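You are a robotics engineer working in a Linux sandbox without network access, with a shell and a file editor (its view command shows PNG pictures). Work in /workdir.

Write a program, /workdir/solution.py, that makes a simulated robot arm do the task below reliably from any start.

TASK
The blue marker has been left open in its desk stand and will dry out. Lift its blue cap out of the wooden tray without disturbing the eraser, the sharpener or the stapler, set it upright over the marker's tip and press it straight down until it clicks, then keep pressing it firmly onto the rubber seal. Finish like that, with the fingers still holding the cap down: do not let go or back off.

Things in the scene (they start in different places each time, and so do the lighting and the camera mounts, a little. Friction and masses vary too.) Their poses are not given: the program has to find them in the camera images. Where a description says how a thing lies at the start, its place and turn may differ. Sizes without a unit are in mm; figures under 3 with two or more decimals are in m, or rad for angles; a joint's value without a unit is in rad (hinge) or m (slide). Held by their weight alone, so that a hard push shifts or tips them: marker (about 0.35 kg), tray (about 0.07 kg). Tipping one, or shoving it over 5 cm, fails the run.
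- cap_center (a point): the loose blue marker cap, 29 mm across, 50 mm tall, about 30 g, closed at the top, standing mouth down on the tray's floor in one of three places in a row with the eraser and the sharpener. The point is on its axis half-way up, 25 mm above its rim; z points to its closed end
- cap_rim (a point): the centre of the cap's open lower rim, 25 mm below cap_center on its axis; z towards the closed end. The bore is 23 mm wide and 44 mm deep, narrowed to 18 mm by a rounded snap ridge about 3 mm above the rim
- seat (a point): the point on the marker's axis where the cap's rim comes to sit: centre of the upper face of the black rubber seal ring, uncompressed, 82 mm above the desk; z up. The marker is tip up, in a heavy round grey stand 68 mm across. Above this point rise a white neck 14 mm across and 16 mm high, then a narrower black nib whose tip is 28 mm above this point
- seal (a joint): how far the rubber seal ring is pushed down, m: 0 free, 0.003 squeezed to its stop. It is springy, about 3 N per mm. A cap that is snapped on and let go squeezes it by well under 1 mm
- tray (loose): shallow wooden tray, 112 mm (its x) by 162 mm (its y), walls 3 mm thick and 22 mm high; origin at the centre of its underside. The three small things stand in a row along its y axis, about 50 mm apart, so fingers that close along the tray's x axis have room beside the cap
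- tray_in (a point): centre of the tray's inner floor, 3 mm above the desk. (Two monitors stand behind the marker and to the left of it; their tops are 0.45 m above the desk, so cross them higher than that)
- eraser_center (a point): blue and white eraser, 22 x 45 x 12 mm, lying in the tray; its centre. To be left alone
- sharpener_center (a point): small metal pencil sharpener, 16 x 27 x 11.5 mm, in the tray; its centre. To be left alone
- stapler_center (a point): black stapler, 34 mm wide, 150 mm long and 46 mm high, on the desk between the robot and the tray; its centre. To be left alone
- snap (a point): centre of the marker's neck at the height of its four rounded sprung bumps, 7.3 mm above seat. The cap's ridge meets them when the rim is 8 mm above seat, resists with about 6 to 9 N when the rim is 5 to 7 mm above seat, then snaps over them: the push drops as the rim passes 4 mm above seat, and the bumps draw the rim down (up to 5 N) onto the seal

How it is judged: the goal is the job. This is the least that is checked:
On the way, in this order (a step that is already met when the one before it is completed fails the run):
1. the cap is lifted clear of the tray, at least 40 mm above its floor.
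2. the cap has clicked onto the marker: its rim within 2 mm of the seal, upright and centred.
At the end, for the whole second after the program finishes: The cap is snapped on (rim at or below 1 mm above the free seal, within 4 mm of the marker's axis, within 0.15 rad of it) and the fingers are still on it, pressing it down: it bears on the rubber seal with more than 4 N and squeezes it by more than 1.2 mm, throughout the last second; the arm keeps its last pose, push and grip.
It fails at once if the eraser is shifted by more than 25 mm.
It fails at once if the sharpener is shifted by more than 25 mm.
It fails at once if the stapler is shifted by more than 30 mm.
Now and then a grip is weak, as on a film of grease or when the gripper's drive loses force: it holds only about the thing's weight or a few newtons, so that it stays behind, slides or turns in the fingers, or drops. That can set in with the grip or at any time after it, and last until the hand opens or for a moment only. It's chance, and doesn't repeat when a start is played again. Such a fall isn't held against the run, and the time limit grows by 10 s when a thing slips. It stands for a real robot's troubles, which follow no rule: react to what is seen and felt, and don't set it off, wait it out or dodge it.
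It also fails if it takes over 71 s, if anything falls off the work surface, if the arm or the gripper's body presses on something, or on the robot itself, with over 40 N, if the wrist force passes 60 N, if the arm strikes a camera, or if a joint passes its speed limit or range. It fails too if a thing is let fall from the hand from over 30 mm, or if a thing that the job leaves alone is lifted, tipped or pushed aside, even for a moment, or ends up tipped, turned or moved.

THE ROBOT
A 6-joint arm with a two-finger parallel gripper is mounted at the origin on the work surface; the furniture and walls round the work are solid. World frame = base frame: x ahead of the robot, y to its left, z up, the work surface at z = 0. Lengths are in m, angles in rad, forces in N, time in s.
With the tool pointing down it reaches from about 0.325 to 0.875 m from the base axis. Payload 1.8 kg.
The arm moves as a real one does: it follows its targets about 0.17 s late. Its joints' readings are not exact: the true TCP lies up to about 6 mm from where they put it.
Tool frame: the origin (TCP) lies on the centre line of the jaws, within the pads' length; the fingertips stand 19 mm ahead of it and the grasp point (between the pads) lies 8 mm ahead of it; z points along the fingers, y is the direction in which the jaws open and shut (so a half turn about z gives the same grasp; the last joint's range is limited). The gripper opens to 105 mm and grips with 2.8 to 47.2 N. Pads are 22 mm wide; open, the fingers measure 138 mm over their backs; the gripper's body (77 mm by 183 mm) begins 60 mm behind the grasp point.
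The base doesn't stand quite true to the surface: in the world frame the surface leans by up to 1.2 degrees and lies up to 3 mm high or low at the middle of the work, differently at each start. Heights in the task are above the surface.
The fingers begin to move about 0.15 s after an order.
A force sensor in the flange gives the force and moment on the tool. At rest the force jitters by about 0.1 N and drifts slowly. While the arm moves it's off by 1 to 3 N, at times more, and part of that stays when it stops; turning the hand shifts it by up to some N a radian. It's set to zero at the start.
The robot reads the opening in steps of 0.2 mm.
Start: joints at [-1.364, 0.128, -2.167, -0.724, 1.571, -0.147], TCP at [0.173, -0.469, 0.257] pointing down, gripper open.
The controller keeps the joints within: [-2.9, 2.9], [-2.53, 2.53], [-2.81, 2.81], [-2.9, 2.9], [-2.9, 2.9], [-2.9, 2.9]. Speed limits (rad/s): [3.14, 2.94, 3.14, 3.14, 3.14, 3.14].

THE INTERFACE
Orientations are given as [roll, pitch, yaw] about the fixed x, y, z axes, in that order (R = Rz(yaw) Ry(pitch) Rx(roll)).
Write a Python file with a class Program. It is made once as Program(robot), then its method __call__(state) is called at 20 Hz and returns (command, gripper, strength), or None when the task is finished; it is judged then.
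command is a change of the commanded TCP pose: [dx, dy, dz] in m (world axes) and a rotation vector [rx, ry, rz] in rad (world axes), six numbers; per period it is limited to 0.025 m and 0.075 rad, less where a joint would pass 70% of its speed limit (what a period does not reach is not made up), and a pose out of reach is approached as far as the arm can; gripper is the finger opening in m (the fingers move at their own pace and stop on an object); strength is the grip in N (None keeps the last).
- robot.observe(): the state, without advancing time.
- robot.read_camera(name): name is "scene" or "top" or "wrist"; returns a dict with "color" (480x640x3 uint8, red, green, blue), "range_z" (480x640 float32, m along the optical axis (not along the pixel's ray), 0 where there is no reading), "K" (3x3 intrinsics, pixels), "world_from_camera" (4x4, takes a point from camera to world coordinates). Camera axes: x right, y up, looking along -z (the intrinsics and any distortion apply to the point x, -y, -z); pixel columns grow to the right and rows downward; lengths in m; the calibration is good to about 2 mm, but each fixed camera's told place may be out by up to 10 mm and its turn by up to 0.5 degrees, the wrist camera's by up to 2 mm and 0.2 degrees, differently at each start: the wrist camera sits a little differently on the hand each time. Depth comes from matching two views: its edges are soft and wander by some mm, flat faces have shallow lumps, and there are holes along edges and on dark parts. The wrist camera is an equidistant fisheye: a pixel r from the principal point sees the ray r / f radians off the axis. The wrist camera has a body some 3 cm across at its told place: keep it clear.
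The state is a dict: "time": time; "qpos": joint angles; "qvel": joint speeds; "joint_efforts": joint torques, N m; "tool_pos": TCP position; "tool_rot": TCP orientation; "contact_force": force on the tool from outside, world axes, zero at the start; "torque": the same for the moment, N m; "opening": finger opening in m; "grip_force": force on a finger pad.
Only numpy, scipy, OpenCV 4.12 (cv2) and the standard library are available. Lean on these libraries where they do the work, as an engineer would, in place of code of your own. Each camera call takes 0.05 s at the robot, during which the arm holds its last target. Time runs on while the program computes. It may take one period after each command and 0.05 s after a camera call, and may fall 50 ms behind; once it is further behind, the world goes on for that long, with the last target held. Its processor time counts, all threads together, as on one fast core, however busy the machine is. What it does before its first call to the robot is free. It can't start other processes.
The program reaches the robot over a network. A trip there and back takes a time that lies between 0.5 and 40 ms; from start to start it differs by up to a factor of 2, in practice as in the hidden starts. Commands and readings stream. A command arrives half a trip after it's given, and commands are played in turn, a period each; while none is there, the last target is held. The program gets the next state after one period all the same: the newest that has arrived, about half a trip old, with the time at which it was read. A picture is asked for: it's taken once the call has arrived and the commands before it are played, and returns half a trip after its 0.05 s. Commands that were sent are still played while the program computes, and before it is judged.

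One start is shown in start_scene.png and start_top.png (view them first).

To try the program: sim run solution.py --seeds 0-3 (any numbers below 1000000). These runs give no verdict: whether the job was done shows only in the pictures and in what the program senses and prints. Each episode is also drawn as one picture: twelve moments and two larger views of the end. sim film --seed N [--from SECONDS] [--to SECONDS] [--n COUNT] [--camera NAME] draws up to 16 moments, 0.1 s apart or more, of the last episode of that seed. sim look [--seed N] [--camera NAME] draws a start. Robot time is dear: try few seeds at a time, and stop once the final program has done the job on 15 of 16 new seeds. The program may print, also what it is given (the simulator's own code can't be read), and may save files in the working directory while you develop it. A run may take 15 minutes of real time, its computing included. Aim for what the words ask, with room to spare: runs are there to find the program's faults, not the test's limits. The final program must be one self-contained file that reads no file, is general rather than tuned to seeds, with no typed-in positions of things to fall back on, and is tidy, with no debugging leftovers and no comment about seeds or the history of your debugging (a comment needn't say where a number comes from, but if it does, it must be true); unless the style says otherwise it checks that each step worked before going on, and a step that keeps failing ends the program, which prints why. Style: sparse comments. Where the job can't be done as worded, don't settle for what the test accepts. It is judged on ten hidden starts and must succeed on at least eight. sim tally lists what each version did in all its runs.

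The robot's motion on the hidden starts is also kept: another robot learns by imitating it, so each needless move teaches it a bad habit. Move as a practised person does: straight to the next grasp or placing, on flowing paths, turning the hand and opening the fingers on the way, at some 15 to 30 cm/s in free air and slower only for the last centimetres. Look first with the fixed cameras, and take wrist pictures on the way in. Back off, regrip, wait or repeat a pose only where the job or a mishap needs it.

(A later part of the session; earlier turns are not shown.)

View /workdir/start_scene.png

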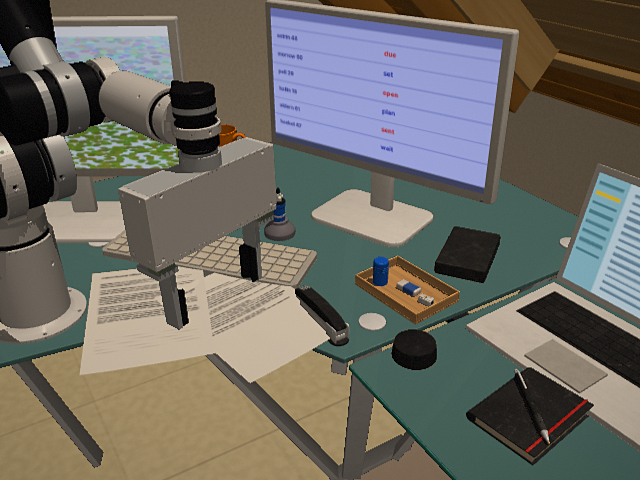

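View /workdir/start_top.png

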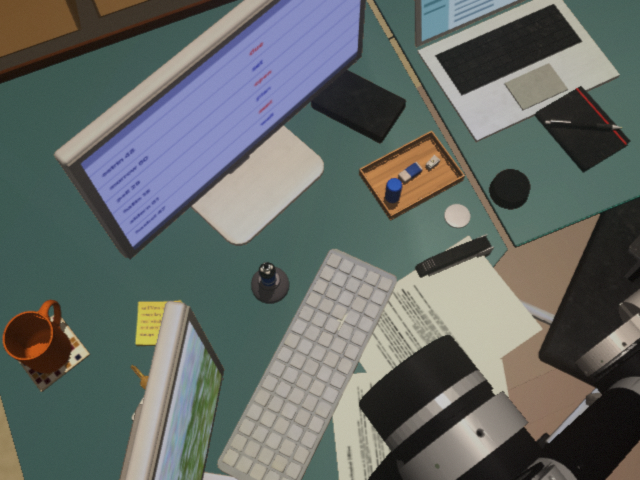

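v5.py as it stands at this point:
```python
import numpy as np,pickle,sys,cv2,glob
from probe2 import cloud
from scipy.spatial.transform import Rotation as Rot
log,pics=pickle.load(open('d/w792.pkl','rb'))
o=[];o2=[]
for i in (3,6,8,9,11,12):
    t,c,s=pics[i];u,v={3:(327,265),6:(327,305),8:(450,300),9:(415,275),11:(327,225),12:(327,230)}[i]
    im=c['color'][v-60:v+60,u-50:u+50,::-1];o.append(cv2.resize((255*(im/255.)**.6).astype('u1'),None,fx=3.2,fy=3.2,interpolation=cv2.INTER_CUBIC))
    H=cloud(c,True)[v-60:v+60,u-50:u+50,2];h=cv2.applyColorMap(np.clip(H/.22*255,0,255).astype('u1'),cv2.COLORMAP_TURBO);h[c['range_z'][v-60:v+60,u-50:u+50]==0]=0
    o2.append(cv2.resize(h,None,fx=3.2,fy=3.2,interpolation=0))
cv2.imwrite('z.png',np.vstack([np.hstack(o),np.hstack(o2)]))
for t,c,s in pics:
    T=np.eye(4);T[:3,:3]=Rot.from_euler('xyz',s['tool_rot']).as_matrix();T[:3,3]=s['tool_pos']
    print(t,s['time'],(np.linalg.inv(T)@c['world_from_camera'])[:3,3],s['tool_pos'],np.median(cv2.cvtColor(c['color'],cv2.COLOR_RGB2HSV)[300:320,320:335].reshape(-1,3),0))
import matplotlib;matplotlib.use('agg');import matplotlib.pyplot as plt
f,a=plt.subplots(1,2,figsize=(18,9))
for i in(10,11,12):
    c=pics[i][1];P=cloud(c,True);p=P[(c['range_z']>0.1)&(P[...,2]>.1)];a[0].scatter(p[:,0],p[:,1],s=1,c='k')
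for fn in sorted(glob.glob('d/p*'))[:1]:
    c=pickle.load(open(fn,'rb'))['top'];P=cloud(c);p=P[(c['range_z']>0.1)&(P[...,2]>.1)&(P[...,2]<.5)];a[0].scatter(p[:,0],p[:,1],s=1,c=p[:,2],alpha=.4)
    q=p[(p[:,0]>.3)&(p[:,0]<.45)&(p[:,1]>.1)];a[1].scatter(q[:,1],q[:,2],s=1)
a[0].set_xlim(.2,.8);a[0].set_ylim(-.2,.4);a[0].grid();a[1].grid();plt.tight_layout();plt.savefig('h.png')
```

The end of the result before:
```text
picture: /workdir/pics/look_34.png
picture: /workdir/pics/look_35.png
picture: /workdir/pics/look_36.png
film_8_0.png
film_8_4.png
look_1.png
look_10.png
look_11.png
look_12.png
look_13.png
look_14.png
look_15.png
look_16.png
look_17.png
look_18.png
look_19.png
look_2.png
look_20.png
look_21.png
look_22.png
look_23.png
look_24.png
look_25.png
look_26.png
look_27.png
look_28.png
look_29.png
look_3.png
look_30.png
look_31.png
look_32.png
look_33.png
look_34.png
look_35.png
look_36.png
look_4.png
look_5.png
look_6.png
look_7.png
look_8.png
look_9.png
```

```bash
cd /workdir; python3 -c "
import cv2,numpy as np
o=[]
for i in range(1,37):
    im=cv2.imread(f'pics/look_{i}.png');im=cv2.resize(im,(640,480))[120:400,140:460].copy();cv2.putText(im,str(i+5),(5,25),0,.8,(0,255,255),2);o.append(im)
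cv2.imwrite('h.png',np.vstack([np.hstack(o[i:i+6]) for i in range(0,36,6)]))"
```

View /workdir/h.png

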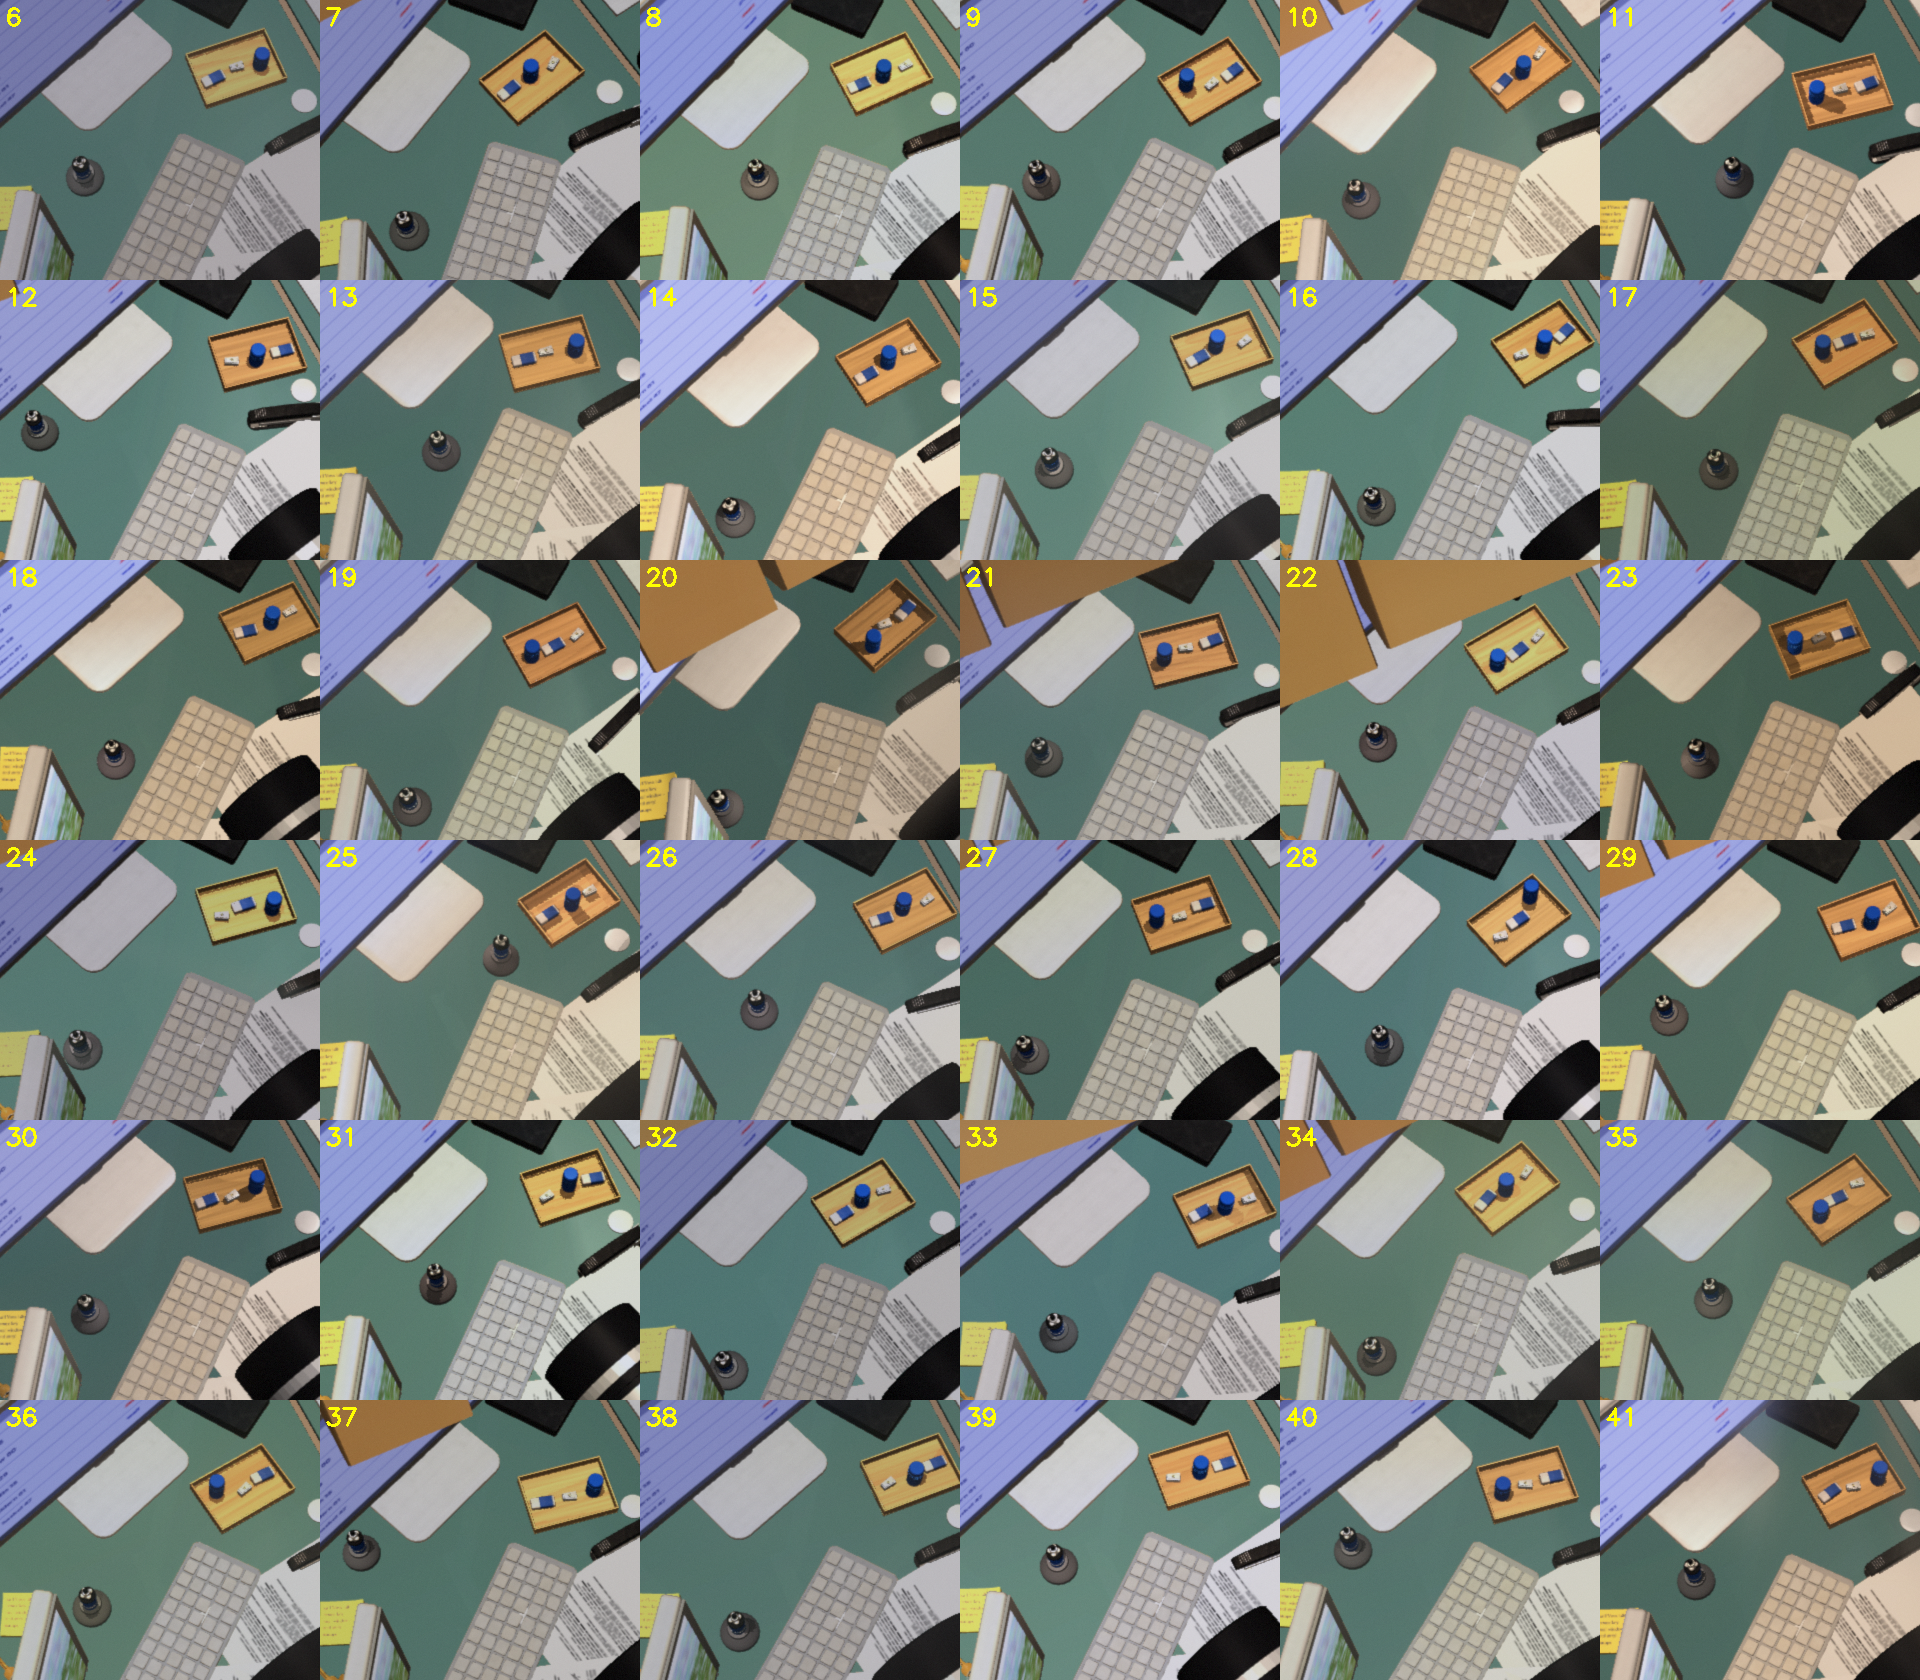

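```bash
cd /workdir; cat > vis.py <<'E'
import cv2
import numpy as np
from scipy.ndimage import map_coordinates
from scipy.optimize import least_squares
from scipy.spatial.transform import Rotation

CAP_RADIUS, CAP_HEIGHT = 0.0145, 0.050
STAND_RADIUS, STAND_EDGE = 0.034, 0.005
SEAT_HEIGHT, TIP_HEIGHT = 0.082, 0.110
UP = np.array([0.0, 0.0, 1.0])


def unit(v):
    return v / np.linalg.norm(v, axis=-1, keepdims=True)


def across(axis):
    """Two unit vectors at right angles to axis and to each other."""
    first = unit(np.cross(axis, np.eye(3)[np.argmin(np.abs(axis))]))
    return np.array([first, np.cross(axis, first)])


class View:
    """One colour and depth picture with its camera model."""

    def __init__(self, picture, fisheye):
        self.color, self.depth = picture["color"], picture["range_z"]
        self.fisheye = fisheye
        self.focal, self.middle = np.diag(picture["K"])[:2], picture["K"][:2, 2]
        self.axes = picture["world_from_camera"][:3, :3] * [1, -1, -1]
        self.origin = picture["world_from_camera"][:3, 3]

    def project(self, points):
        local = (points - self.origin) @ self.axes
        xy = local[..., :2] / local[..., 2:]
        if self.fisheye:
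            r = np.linalg.norm(xy, axis=-1, keepdims=True) + 1e-9
            xy = xy * np.arctan(r) / r
        return xy * self.focal + self.middle

    def samples(self, centre=None, radius=None, step=1):
        """World points and colours of the pixels with depth, near centre if given."""
        low, high = np.zeros(2, int), np.array(self.depth.shape[::-1])
        if centre is not None:
            half = self.focal * radius / np.linalg.norm(centre - self.origin)
            pixel = self.project(centre)
            low, high = (np.clip(pixel + s * half, low, high).astype(int) for s in (-1, 1))
        v, u = np.mgrid[low[1]:high[1]:step, low[0]:high[0]:step].reshape(2, -1)
        valid = self.depth[v, u] > 0
        v, u = v[valid], u[valid]
        xy = (np.c_[u, v] - self.middle) / self.focal
        if self.fisheye:
            r = np.linalg.norm(xy, axis=1, keepdims=True) + 1e-9
            xy = xy * np.tan(r) / r
        local = np.c_[xy, np.ones(len(xy))] * self.depth[v, u, None]
        return local @ self.axes.T + self.origin, self.color[v, u].astype(float)

    def edges(self, pixels, normals, reach, inside, contrast):
        """Where the colour measure `inside` falls most steeply along each normal."""
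        steps = np.arange(-reach - 1, reach + 1.1, 0.5)
        grid = (pixels[:, None] + steps[:, None] * normals[:, None]).astype(np.float32)
        profile = cv2.remap(self.color, grid, None, cv2.INTER_LINEAR).astype(float)
        score = inside(profile)
        fall = score[:, :-4] - score[:, 4:]
        where = steps[2:-2]
        best = np.argmax(fall, axis=1)
        peak = fall.max(axis=1)
        weight = np.clip(fall - 0.5 * peak[:, None], 0, None) * (abs(where - where[best, None]) <= 2)
        offset = weight @ where / (weight.sum(axis=1) + 1e-9)
        return pixels + offset[:, None] * normals, peak > contrast


def blueness(rgb):
    return (rgb[..., 2] - np.maximum(rgb[..., 0], rgb[..., 1])) / (rgb[..., 2] + 10)


def greenness(rgb):
    return (rgb[..., 1] - rgb[..., 0]) / (rgb[..., 1] + rgb[..., 0] + 10)


def fit_plane(points):
    """A point on, and the upward normal of, the plane that most of the points lie in."""
    middle = np.median(points, axis=0)
    rows = np.c_[points[:, :2] - middle[:2], np.ones(len(points))]
    keep = np.ones(len(points), bool)
    for _ in range(4):
        plane = np.linalg.lstsq(rows[keep], points[keep, 2], rcond=None)[0]
        error = np.abs(rows @ plane - points[:, 2])
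        keep = error <= 3 * np.median(error)
    return np.r_[middle[:2], plane[2]], unit(np.r_[-plane[:2], 1])


def outline(view, base, axis, radius, height):
    """Silhouette of a cylinder: (angle, height) of points on it, and their image normals."""
    ...

RING = np.linspace(0, 2 * np.pi, 72, endpoint=False)
def silhouette(view, base, axis, radius, height):
    """Points on a cylinder's outline, relative to its base, and the outward image normals."""
    spokes = np.c_[np.cos(RING), np.sin(RING)] @ across(axis)
    eye = view.origin - base
    facing = spokes @ eye > radius
    top_seen = eye @ axis > height
    bottom_seen = eye @ axis < 0
    tangents = np.cross(axis, spokes)
    points, along = [], []
    for level, seen in ((0, bottom_seen), (height, top_seen)):
        keep = facing != seen
        points.append(radius * spokes[keep] + level * axis)
        along.append(tangents[keep])
    for i in np.flatnonzero(facing != np.roll(facing, 1)):
        points.append(radius * spokes[i] + np.linspace(0, height, int(height / 0.003) + 2)[1:-1, None] * axis)
        along.append(np.tile(axis, (len(points[-1]), 1)))
    points, along = np.vstack(points), np.vstack(along)
    pixels = view.project(base + points)
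    normals = unit((view.project(base + points + 1e-4 * along) - pixels)[:, ::-1] * [1, -1])
    outward = pixels - view.project(base + axis * height / 2)
    return points, pixels, normals * np.sign(np.sum(normals * outward, axis=1))[:, None]


def fit_marker(view, seat, radius=STAND_RADIUS, edge=STAND_EDGE):
    points, rgb = view.samples(seat - SEAT_HEIGHT * UP, 0.14, step=4)
    distance = np.linalg.norm((points - seat)[:, :2], axis=1)
    desk = (greenness(rgb) > 0.06) & (distance > 0.05) & (distance < 0.14) & (abs(points[:, 2] - seat[2] + SEAT_HEIGHT) < 0.025)
    if desk.sum() < 100:
        return None
    middle, axis = fit_plane(points[desk])
    flat = across(axis)
    base = seat - axis * ((seat - middle) @ axis)
    for reach in (20, 6, 3):
        model, pixels, normals = silhouette(view, base, axis, radius, edge)
        found, good = view.edges(pixels, normals, reach, lambda c: -np.clip(greenness(c), 0, None), 0.04)
        if good.sum() < 15:
            return None
        def misfit(x):
            return np.sum((view.project(base + x @ flat / 1000 + model[good]) - found[good]) * normals[good], axis=1)
        fit = least_squares(misfit, np.zeros(2), loss="cauchy", f_scale=reach / 6, max_nfev=8)
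        base = base + fit.x @ flat / 1000
    return base + SEAT_HEIGHT * axis, axis, np.sum(abs(fit.fun) < 1) / len(good), np.median(fit.fun), fit.fun.std(), found[good]


def fit_cap(view, centre, axis, radius=CAP_RADIUS, wd=1.0):
    for reach in (12, 5, 3):
        rim = centre - axis * CAP_HEIGHT / 2
        model, pixels, normals = silhouette(view, rim, axis, radius, CAP_HEIGHT)
        found, good = view.edges(pixels, normals, reach, lambda c: np.clip(blueness(c), 0, None), 0.1)
        points, rgb = view.samples(centre, 0.04, step=2)
        height = (points - centre) @ axis
        spread = np.linalg.norm(np.cross(points - centre, axis), axis=1)
        face = points[(blueness(rgb) > 0.25) & (spread < 0.008) & (abs(height - CAP_HEIGHT / 2) < 0.012)]
        flat = across(axis)
        arms = model[good] - axis * CAP_HEIGHT / 2
        def moved(x):
            return centre + x[:3] / 1000, Rotation.from_rotvec(x[3:] @ flat / 25).as_matrix()
        def misfit(x):
            c, turn = moved(x)
            edge = np.sum((view.project(c + arms @ turn.T) - found[good]) * normals[good], axis=1)
            depth = ((face - c) @ (turn @ axis) - CAP_HEIGHT / 2) * 1000*wd
            return np.r_[edge, depth]
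        fit = least_squares(misfit, np.zeros(5), loss="cauchy", f_scale=reach / 4, max_nfev=8)
        centre, turn = moved(fit.x)
        axis = turn @ axis
    e=fit.fun[:good.sum()]
    return centre, axis, np.sum(abs(e) < 1.5) / len(good), np.median(e), e.std(), found[good]
E
cat > v7.py <<'E'
import pickle,time
from vis import *
np.set_printoptions(precision=4,suppress=True,linewidth=150)
log,pics=pickle.load(open('d/w792.pkl','rb'))
for edge in (.002,.005,.008):
  for i in range(8,13):
    v=View(pics[i][1],True);t=time.time();r=fit_marker(v,np.array([.478,.07,.089]),edge=edge);print(edge,pics[i][0],*[np.round(x,4) for x in r[:5]],round(time.time()-t,3))
T0=None
for wd in(1,0):
 for i in range(0,13):
    v=View(pics[i][1],True);t=time.time()
    if i==5:c5=v.axes.T@(c-v.origin)
    g=np.array([.598,-.2,.03]) if i<6 else v.axes@c5+v.origin
    r=fit_cap(v,g,UP,wd=wd);c=r[0];print(pics[i][0],*[np.round(x,4) for x in r[:5]],v.axes.T@(c-.025*r[1]-v.origin),round(time.time()-t,3))
# nib
for i in range(8,12):
    v=View(pics[i][1],True);r=fit_marker(v,np.array([.478,.07,.089]))
    im=cv2.resize(v.color[...,::-1],None,fx=5,fy=5,interpolation=cv2.INTER_CUBIC);im=(255*(im/255.)**.6).astype('u1')
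    for h,rad in((0,.014),(.016,.007),(.028,.002),(-.082,.034)):
        for p in v.project(r[0]+h*r[1]+rad*np.c_[np.cos(RING),np.sin(RING)]@across(r[1])): cv2.circle(im,tuple(((p+.5)*5).astype(int)),1,(0,0,255),-1)
    u,w=(v.project(r[0]-.03*UP)*5).astype(int);T0=im[w-280:w+280,u-230:u+230] if T0 is None else np.hstack([T0,im[w-280:w+280,u-230:u+230]])
cv2.imwrite('z.png',T0)
E
python3 v7.py
```

View /workdir/z.png

```text
0.002 mov [0.4747 0.0797 0.0891] [ 0.0026 -0.0125  0.9999] 0.6389 -0.3537 0.9421 0.022
0.002 m0 [0.4752 0.0797 0.0891] [ 0.004  -0.0114  0.9999] 0.6111 -0.1534 0.7282 0.018
0.002 m1 [0.4753 0.0796 0.089 ] [ 0.003  -0.0107  0.9999] 0.7083 -0.1207 0.8456 0.018
0.002 m2 [0.476  0.0794 0.089 ] [ 0.004  -0.0105  0.9999] 0.8889 -0.086 0.7852 0.019
0.002 m3 [0.4758 0.0794 0.0888] [ 0.0044 -0.01    0.9999] 0.8889 -0.2229 0.7758 0.019
0.005 mov [0.4748 0.0799 0.0891] [ 0.0026 -0.0125  0.9999] 0.8514 -0.1728 0.4909 0.014
0.005 m0 [0.4754 0.0796 0.0891] [ 0.004  -0.0114  0.9999] 0.6757 0.0259 0.3833 0.016
0.005 m1 [0.4754 0.0794 0.089 ] [ 0.003  -0.0107  0.9999] 0.7568 0.1291 0.8517 0.016
0.005 m2 [0.4757 0.0791 0.089 ] [ 0.004  -0.0105  0.9999] 0.9054 0.3397 0.8842 0.018
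0.005 m3 [0.4755 0.0792 0.0888] [ 0.0044 -0.01    0.9999] 0.8784 0.2612 0.6386 0.018
0.008 mov [0.4747 0.0793 0.0891] [ 0.0026 -0.0125  0.9999] 0.8553 0.4114 0.3689 0.017
0.008 m0 [0.4756 0.0791 0.0891] [ 0.004  -0.0114  0.9999] 0.6842 0.1844 0.5458 0.017
0.008 m1 [0.4755 0.0793 0.089 ] [ 0.003  -0.0107  0.9999] 0.6842 0.3146 1.0955 0.016
0.008 m2 [0.4758 0.0791 0.089 ] [ 0.004  -0.0105  0.9999] 0.6184 0.5332 0.9022 0.018
0.008 m3 [0.4757 0.0788 0.0888] [ 0.0044 -0.01    0.9999] 0.6184 0.6204 0.9414 0.018
mov [ 0.5954 -0.199   0.0319] [-0.1074 -0.1274  0.986 ] 0.8654 0.4054 0.6705 [-0.1906  0.067   0.3507] 0.026
mov [ 0.6024 -0.1875  0.0031] [ 0.0118 -0.0126  0.9999] 0.6442 0.0128 0.4461 [-0.0704  0.0319  0.3424] 0.029
cap0 [ 0.5965 -0.1987  0.0299] [-0.0118 -0.0934  0.9956] 0.7788 0.4704 1.018 [0.0053 0.0005 0.2859] 0.027
cap1 [ 0.5967 -0.1988  0.0294] [ 0.0074 -0.0966  0.9953] 0.7308 0.5445 0.8627 [0.0056 0.0121 0.2422] 0.031
cap2 [ 0.5964 -0.1991  0.0288] [ 0.0016 -0.1089  0.9941] 0.625 0.6667 1.0252 [0.0034 0.0246 0.1917] 0.036
grip [ 0.5962 -0.1991  0.0289] [ 0.0037 -0.1077  0.9942] 0.9135 0.3534 0.5918 [0.0037 0.0246 0.1916] 0.031
lift [ 0.5962 -0.1992  0.1676] [ 0.0016 -0.109   0.994 ] 0.9808 0.4734 0.544 [0.0035 0.0246 0.1915] 0.029
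mov [ 0.5586 -0.1375  0.1768] [-0.0328 -0.1044  0.994 ] 1.0 0.4859 0.5014 [0.0036 0.0247 0.1916] 0.031
mov [ 0.5072 -0.0573  0.1856] [-0.077  -0.0825  0.9936] 0.9423 0.4791 0.6142 [0.0036 0.0247 0.1915] 0.031
m0 [ 0.478  -0.0145  0.1884] [-0.0904 -0.0635  0.9939] 0.9615 0.3123 0.5463 [0.0036 0.0247 0.1916] 0.027
m1 [0.4768 0.0309 0.1881] [-0.0879 -0.0638  0.9941] 0.9712 0.3936 0.5492 [0.0037 0.0246 0.1916] 0.03
m2 [0.4778 0.0759 0.1882] [-0.089  -0.0627  0.9941] 0.9904 0.4029 0.5544 [0.0036 0.0246 0.1915] 0.027
m3 [0.4778 0.0759 0.1581] [-0.0812 -0.0629  0.9947] 0.9712 0.5891 0.633 [0.0038 0.0244 0.1915] 0.03
mov [ 0.6083 -0.1841  0.0083] [-0.0076 -0.0069  0.9999] 1.0 -0.0055 0.3455 [-0.2027  0.0705  0.3765] 0.027
mov [ 0.6023 -0.1877  0.0035] [ 0.0111 -0.0132  0.9999] 0.6442 -0.0233 0.4612 [-0.0703  0.0319  0.342 ] 0.026
cap0 [ 0.5967 -0.1939  0.0135] [-0.0008 -0.0305  0.9995] 1.0 -0.0134 0.2908 [ 0.0055 -0.0007  0.3027] 0.023
cap1 [ 0.5965 -0.1943  0.017 ] [ 0.0013 -0.0314  0.9995] 1.0 -0.0111 0.3266 [0.0057 0.0116 0.255 ] 0.025
cap2 [ 0.5962 -0.1948  0.0202] [ 0.0039 -0.0374  0.9993] 1.0 0.0673 0.3845 [0.0036 0.0248 0.2008] 0.028
grip [ 0.5962 -0.1973  0.0253] [ 0.0051 -0.0804  0.9967] 1.0 0.0125 0.388 [0.0037 0.0247 0.1955] 0.029
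lift [ 0.5962 -0.1975  0.1643] [ 0.0041 -0.0865  0.9962] 1.0 -0.0101 0.4149 [0.0037 0.0248 0.1951] 0.024
mov [ 0.559  -0.1359  0.1734] [-0.0233 -0.084   0.9962] 1.0 0.0244 0.381 [0.0037 0.0248 0.1952] 0.028
mov [ 0.5083 -0.0561  0.1823] [-0.0597 -0.0674  0.9959] 0.9904 0.0339 0.4913 [0.0037 0.0248 0.1951] 0.027
m0 [ 0.4792 -0.0136  0.1853] [-0.0722 -0.0512  0.9961] 1.0 0.0199 0.4231 [0.0037 0.0248 0.1949] 0.026
m1 [0.4781 0.0318 0.1849] [-0.0687 -0.0523  0.9963] 1.0 0.0169 0.4035 [0.0038 0.0248 0.195 ] 0.026
m2 [0.4791 0.0768 0.185 ] [-0.0703 -0.0509  0.9962] 1.0 0.0083 0.4582 [0.0037 0.0248 0.195 ] 0.028
m3 [0.4792 0.0768 0.1547] [-0.0642 -0.0491  0.9967] 0.9904 0.045 0.5321 [0.0038 0.0246 0.1951] 0.027
```

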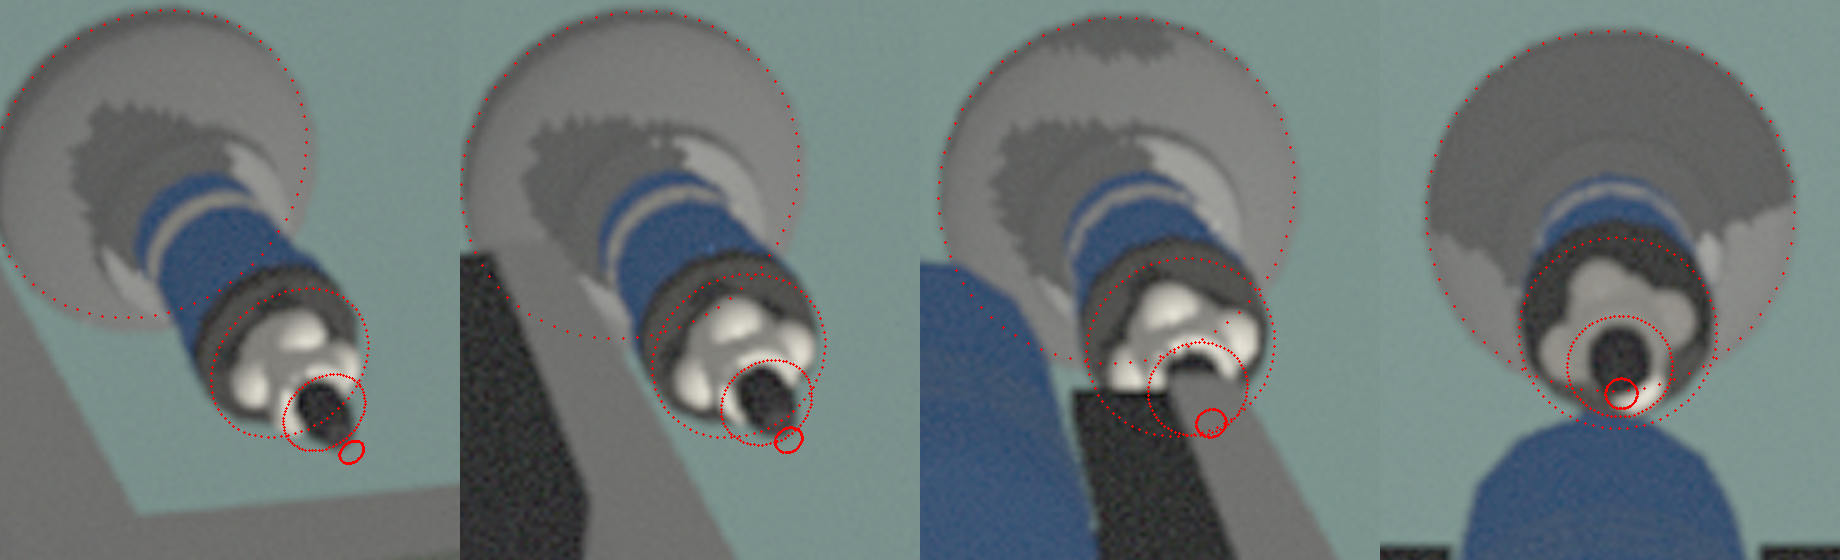

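```bash
cd /workdir; cat > v8.py <<'E'
import pickle,time
from vis import *
np.set_printoptions(precision=4,suppress=True,linewidth=150)
log,pics=pickle.load(open('d/w792.pkl','rb'))
V=[View(p[1],True) for p in pics]
g=np.mgrid[-.02:.02:300j,-.02:.02:300j].transpose(1,2,0)
def warp(v,c,s=1):
    px=v.project(np.dstack([g*s,np.zeros((300,300))])+c).astype('f4');im=cv2.remap(v.color[...,::-1],px,None,cv2.INTER_CUBIC)
    im=(255*(im/255.)**.6).astype('u1');im[150,::3]=im[::3,150]=(0,0,255);return im
rows=[]
for i in (8,9,11,12):
    r=[]
    for h in (.074,.078,.082,.09,.098,.106):
        im=warp(V[i],np.array([.4756+.004*(h-.082),.0792-.011*(h-.082),.007+h]));cv2.circle(im,(150,150),int(7.5*(14 if h<.085 else 7 if h<.1 else 3)),(0,255,255),1);r.append(im)
    rows.append(np.hstack(r))
cv2.imwrite('z.png',np.vstack(rows))
for i in range(0,7):
    p,c=V[i].samples(step=2);d=np.hypot(p[:,0]-.5963,p[:,1]+.199)
    m,n=fit_plane(p[(greenness(c)>.06)&(d<.15)&(abs(p[:,2])<.03)&(blueness(c)<.1)]);h=(p-m)@n
    print(n,m,'top',np.median(h[(d<.008)&(h>.04)]),'floor',np.median(h[(greenness(c)<-.05)&(d<.06)&(d>.03)]))
for i in range(8,13):
    p,c=V[i].samples(step=1);d=np.hypot(p[:,0]-.4756,p[:,1]-.0792);h=p[:,2]-.007
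    print([round(np.median(h[(d>=r)&(d<r+.003)&(h<.12)&(h>(.065 if r<.012 else -1))])*1000,1) for r in np.arange(0,.04,.003)])
E
python3 v8.py 2>&1 | sed 's/np.float64//g'
```

View /workdir/z.png

```text
numpy/_core/fromnumeric.py:3860: RuntimeWarning: Mean of empty slice.
  return _methods._mean(a, axis=axis, dtype=dtype,
numpy/_core/_methods.py:144: RuntimeWarning: invalid value encountered in scalar divide
  ret = ret.dtype.type(ret / rcount)
[ 0.     -0.0174  0.9998] [ 0.5449 -0.2527  0.0034] top 0.05243452438886405 floor 0.0038167838467167473
[ 0.0008 -0.0157  0.9999] [ 0.5376 -0.2215  0.0027] top nan floor 0.0033282830219260894
[ 0.0013 -0.0151  0.9999] [ 0.5777 -0.2051  0.0023] top 0.05255294486782607 floor 0.0033623478616526363
[ 0.0013 -0.0153  0.9999] [ 0.5749 -0.218   0.0016] top 0.052442736002988356 floor 0.003306502214539451
[ 0.0012 -0.0153  0.9999] [ 0.5472 -0.2291  0.001 ] top 0.05251200016723918 floor 0.0032665979053729697
[ 0.0011 -0.0149  0.9999] [ 0.5385 -0.2292  0.001 ] top 0.05246901740420689 floor 0.0031638876379398934
[ 0.0014 -0.0154  0.9999] [ 0.5425 -0.2224  0.0024] top 0.18981923320993538 floor 0.0033055041746795554
[(102.3), (98.9), (94.5), (85.0), (60.7), (38.0), (31.8), (27.0), (23.5), (20.0), (15.7), (7.3), (0.4), (-0.1)]
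[(105.6), (101.0), (92.2), (82.7), (60.5), (44.3), (31.8), (26.5), (23.5), (20.5), (16.0), (6.6), (0.4), (-0.1)]
[(nan), (98.2), (92.7), (83.7), (62.0), (36.5), (31.4), (26.9), (23.8), (20.6), (15.9), (6.5), (0.3), (-0.0)]
[(105.2), (102.9), (92.6), (82.5), (66.2), (36.3), (31.5), (26.3), (23.1), (19.7), (14.9), (4.9), (0.3), (0.1)]
[(nan), (98.7), (92.3), (83.3), (67.5), (35.5), (32.0), (26.1), (23.2), (20.0), (15.7), (6.1), (0.1), (-0.2)]
```

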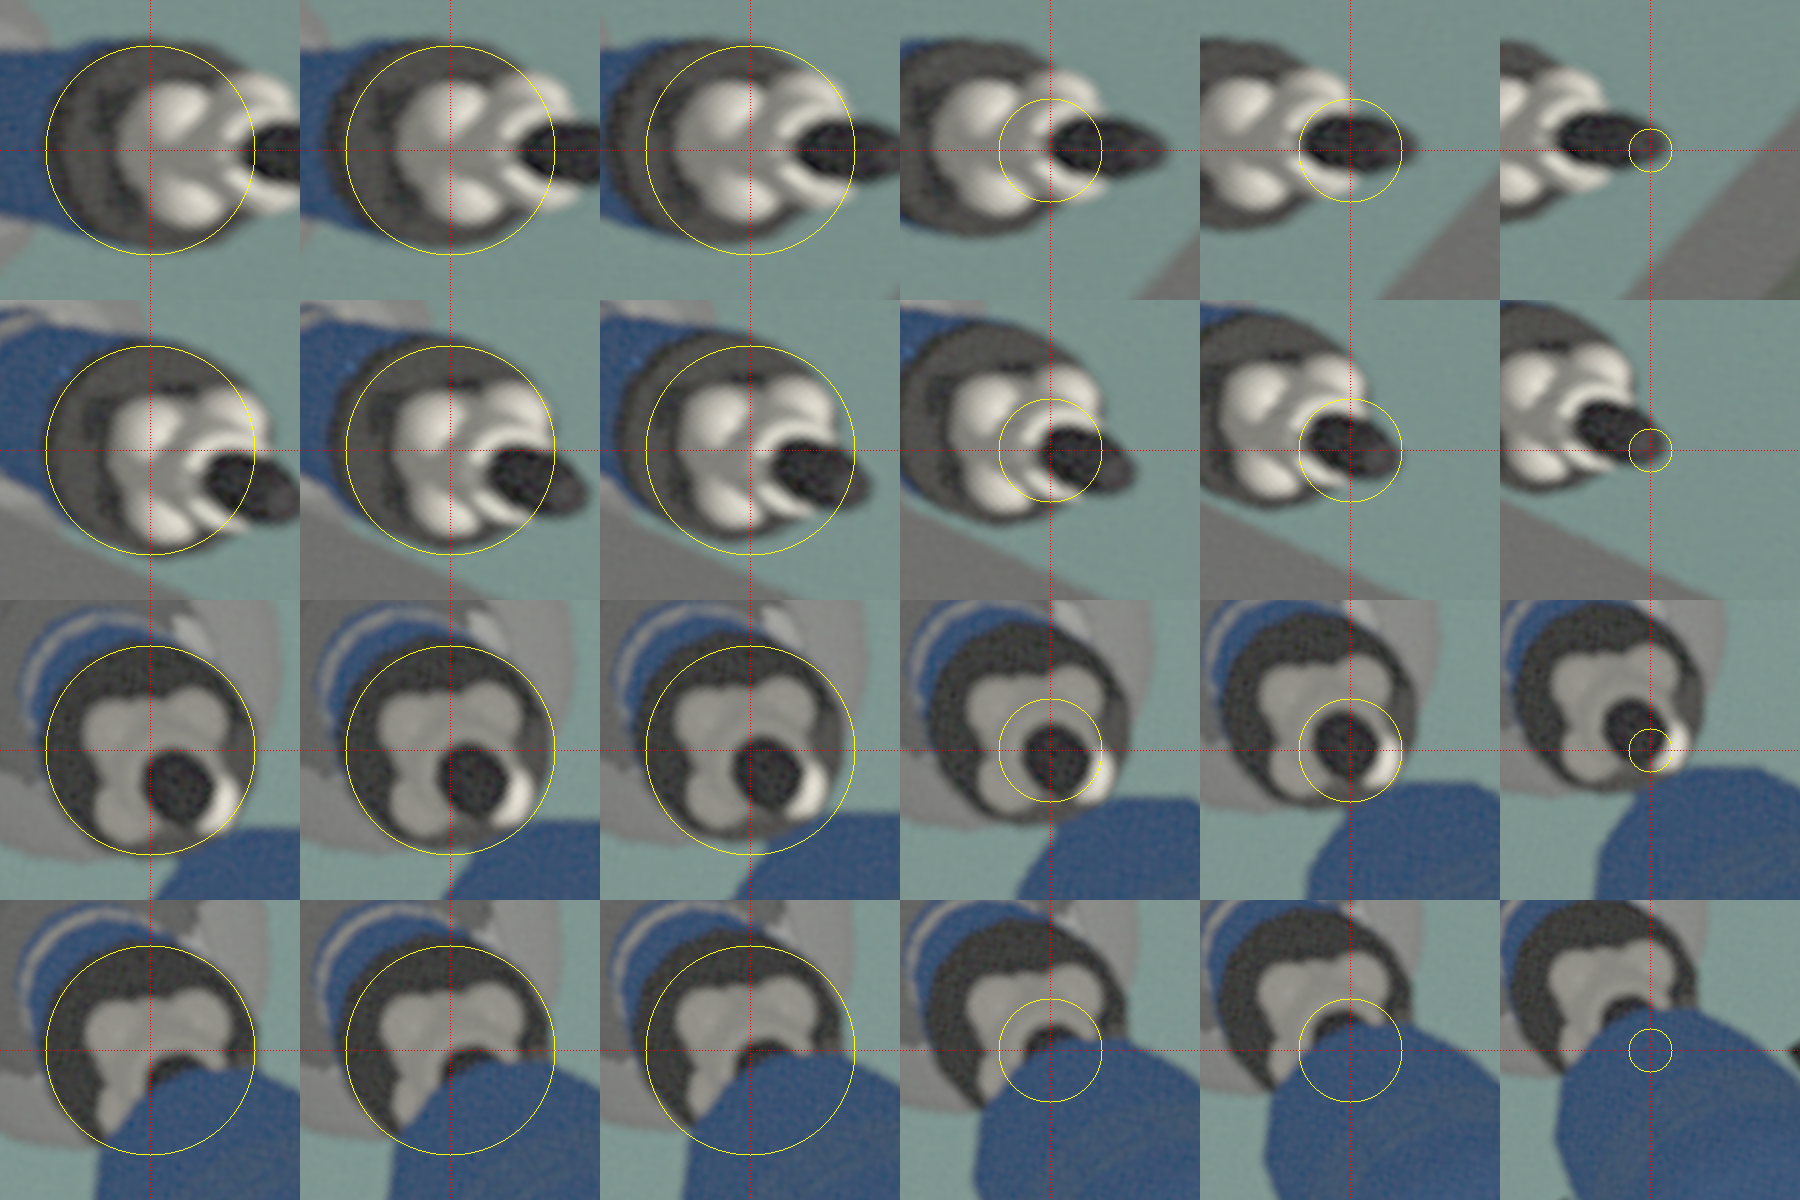

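```bash
cd /workdir; python3 - <<'E'
s=open('vis.py').read()
s=s.replace('''        best = np.argmax(fall, axis=1)
        peak = fall.max(axis=1)
        weight = np.clip(fall - 0.5 * peak[:, None], 0, None) * (abs(where - where[best, None]) <= 2)
''','''        near = abs(where - where[np.argmax(fall, axis=1), None]) <= 2
        peak = fall.max(axis=1)
        change = np.linalg.norm(profile[:, :-4] - profile[:, 4:], axis=2) * near
        weight = np.clip(change - 0.5 * change.max(axis=1, keepdims=True), 0, None)
''')
s=s.replace("base = seat - axis * ((seat - middle) @ axis)","base = seat - axis * ((seat - middle) @ axis-z0)").replace("edge=STAND_EDGE):","edge=STAND_EDGE,z0=.004):").replace("base + SEAT_HEIGHT * axis","base + (SEAT_HEIGHT-z0) * axis")
open('vis.py','w').write(s)
E
cat > v7.py <<'E'
import pickle,time
from vis import *
np.set_printoptions(precision=4,suppress=True,linewidth=150)
log,pics=pickle.load(open('d/w792.pkl','rb'))
for z0,edge in ((0,.005),(.004,.005),(.004,.002),(.006,.002)):
  for i in range(8,13):
    v=View(pics[i][1],True);t=time.time();r=fit_marker(v,np.array([.478,.07,.089]),edge=edge,z0=z0);print(z0,edge,pics[i][0],*[np.round(x,4) for x in r[:5]],round(time.time()-t,3))
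T0=[]
for wd in(1,0):
 for i in (0,2,3,4,5,6,9,11):
    v=View(pics[i][1],True);t=time.time()
    if i==5:c5=v.axes.T@(c-v.origin)
    g=np.array([.598,-.2,.03]) if i<6 else v.axes@c5+v.origin
    r=fit_cap(v,g,UP,radius=.0143,wd=wd);c=r[0];print(pics[i][0],*[np.round(x,4) for x in r[:5]],v.axes.T@(c-.025*r[1]-v.origin),round(time.time()-t,3))
    if wd and i in(0,3,4,9):
        im=cv2.resize(v.color[...,::-1],None,fx=5,fy=5,interpolation=cv2.INTER_CUBIC);im=(255*(im/255.)**.6).astype('u1')
        n=np.array([.001,-.015,1]) if i<6 else np.array([-.012,-.009,1]);top=c+.025*r[1]
        for h in(0,-.05):
          for p in v.project(top+h*n+.0143*np.c_[np.cos(RING),np.sin(RING)]@across(n)): cv2.circle(im,tuple(((p+.5)*5).astype(int)),1,(0,0,255),-1)
        u,w=(v.project(c)*5).astype(int);T0.append(im[w-300:w+300,u-230:u+230])
cv2.imwrite('z.png',np.hstack(T0))
E
python3 v7.py
```

View /workdir/z.png

```text
0 0.005 mov [0.4747 0.079  0.0891] [ 0.0026 -0.0125  0.9999] 0.7162 -0.2224 0.5469 0.015
0 0.005 m0 [0.4749 0.079  0.0891] [ 0.004  -0.0114  0.9999] 0.6757 -0.1285 0.5504 0.01
0 0.005 m1 [0.4749 0.079  0.089 ] [ 0.003  -0.0107  0.9999] 0.7297 -0.0797 0.9811 0.01
0 0.005 m2 [0.4755 0.0789 0.089 ] [ 0.004  -0.0105  0.9999] 0.8784 -0.0211 0.7685 0.01
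0 0.005 m3 [0.4753 0.079  0.0888] [ 0.0044 -0.01    0.9999] 0.8649 0.0072 0.7202 0.009
0.004 0.005 mov [0.4746 0.0774 0.0891] [ 0.0026 -0.0125  0.9999] 0.8649 -0.0728 0.4016 0.009
0.004 0.005 m0 [0.4746 0.0777 0.0891] [ 0.004  -0.0114  0.9999] 0.6892 -0.0133 0.6005 0.009
0.004 0.005 m1 [0.4746 0.0782 0.089 ] [ 0.003  -0.0107  0.9999] 0.7027 0.1455 0.8841 0.01
0.004 0.005 m2 [0.475  0.0786 0.089 ] [ 0.004  -0.0105  0.9999] 0.8649 0.3629 0.7988 0.011
0.004 0.005 m3 [0.4748 0.0786 0.0888] [ 0.0044 -0.01    0.9999] 0.8649 0.4668 0.6768 0.012
0.004 0.002 mov [0.4746 0.0773 0.0891] [ 0.0026 -0.0125  0.9999] 0.6389 -0.2834 0.8449 0.014
0.004 0.002 m0 [0.4744 0.0779 0.0891] [ 0.004  -0.0114  0.9999] 0.6111 -0.0701 0.8139 0.009
0.004 0.002 m1 [0.4745 0.0784 0.089 ] [ 0.003  -0.0107  0.9999] 0.7083 -0.0352 1.0566 0.01
0.004 0.002 m2 [0.4752 0.0787 0.089 ] [ 0.004  -0.0105  0.9999] 0.875 -0.0159 0.8177 0.01
0.004 0.002 m3 [0.475  0.0787 0.0888] [ 0.0044 -0.01    0.9999] 0.8611 0.0178 0.7606 0.01
0.006 0.002 mov [0.4745 0.0765 0.0891] [ 0.0026 -0.0125  0.9999] 0.7083 -0.2637 0.7619 0.01
0.006 0.002 m0 [0.4743 0.0773 0.0891] [ 0.004  -0.0114  0.9999] 0.625 -0.0824 0.7816 0.013
0.006 0.002 m1 [0.4744 0.078  0.089 ] [ 0.003  -0.0107  0.9999] 0.7083 0.0559 1.0016 0.012
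0.006 0.002 m2 [0.4749 0.0786 0.089 ] [ 0.004  -0.0105  0.9999] 0.8472 0.2171 0.8224 0.015
0.006 0.002 m3 [0.4747 0.0785 0.0888] [ 0.0044 -0.01    0.9999] 0.875 0.2529 0.7007 0.012
mov [ 0.595  -0.1991  0.0319] [-0.0836 -0.1077  0.9907] 1.0 0.1842 0.3447 [-0.1895  0.0666  0.3508] 0.018
cap0 [ 0.597  -0.1988  0.0299] [ 0.0042 -0.071   0.9975] 1.0 0.154 0.4234 [ 0.0052 -0.0001  0.2858] 0.014
cap1 [ 0.5969 -0.1989  0.0294] [ 0.0072 -0.0759  0.9971] 1.0 0.1719 0.5011 [0.0055 0.0115 0.2421] 0.015
cap2 [ 0.5964 -0.1991  0.0288] [ 0.0044 -0.0881  0.9961] 0.9135 0.2957 0.6071 [0.0035 0.0241 0.1916] 0.021
grip [ 0.5962 -0.1991  0.0289] [ 0.0016 -0.0877  0.9961] 0.9712 0.191 0.551 [0.0036 0.0241 0.1915] 0.034
lift [ 0.5961 -0.1992  0.1677] [-0.0013 -0.0881  0.9961] 0.9423 0.0873 0.6624 [0.0036 0.0241 0.1914] 0.033
m0 [ 0.4779 -0.0144  0.1884] [-0.0733 -0.0478  0.9962] 0.9423 0.0985 0.6387 [0.0037 0.0241 0.1915] 0.03
m2 [0.4777 0.076  0.1882] [-0.0724 -0.0473  0.9963] 0.9423 0.1571 0.6509 [0.0037 0.024  0.1915] 0.032
mov [ 0.5993 -0.1942  0.024 ] [-0.0504 -0.0712  0.9962] 1.0 0.02 0.3051 [-0.1936  0.0678  0.3594] 0.04
cap0 [ 0.597  -0.1978  0.0266] [ 0.0034 -0.0597  0.9982] 1.0 0.0096 0.4152 [ 0.0053 -0.0004  0.2892] 0.035
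cap1 [ 0.5967 -0.1977  0.0259] [ 0.0061 -0.0596  0.9982] 1.0 -0.0077 0.4433 [0.0056 0.0114 0.2457] 0.031
cap2 [ 0.5964 -0.1977  0.0259] [ 0.0055 -0.0664  0.9978] 1.0 -0.0409 0.4769 [0.0035 0.0242 0.1947] 0.017
grip [ 0.5961 -0.198   0.0267] [ 0.002  -0.0706  0.9975] 1.0 0.0131 0.4778 [0.0037 0.0242 0.1939] 0.029
lift [ 0.5961 -0.1988  0.1668] [ 0.0004 -0.0843  0.9964] 0.9615 -0.0335 0.6478 [0.0037 0.0241 0.1923] 0.035
m0 [ 0.4783 -0.0141  0.1872] [-0.0661 -0.0451  0.9968] 1.0 -0.0005 0.6169 [0.0037 0.0242 0.1928] 0.034
m2 [0.4783 0.0763 0.1869] [-0.0645 -0.0443  0.9969] 0.9808 0.0009 0.6301 [0.0037 0.0241 0.1929] 0.028
```

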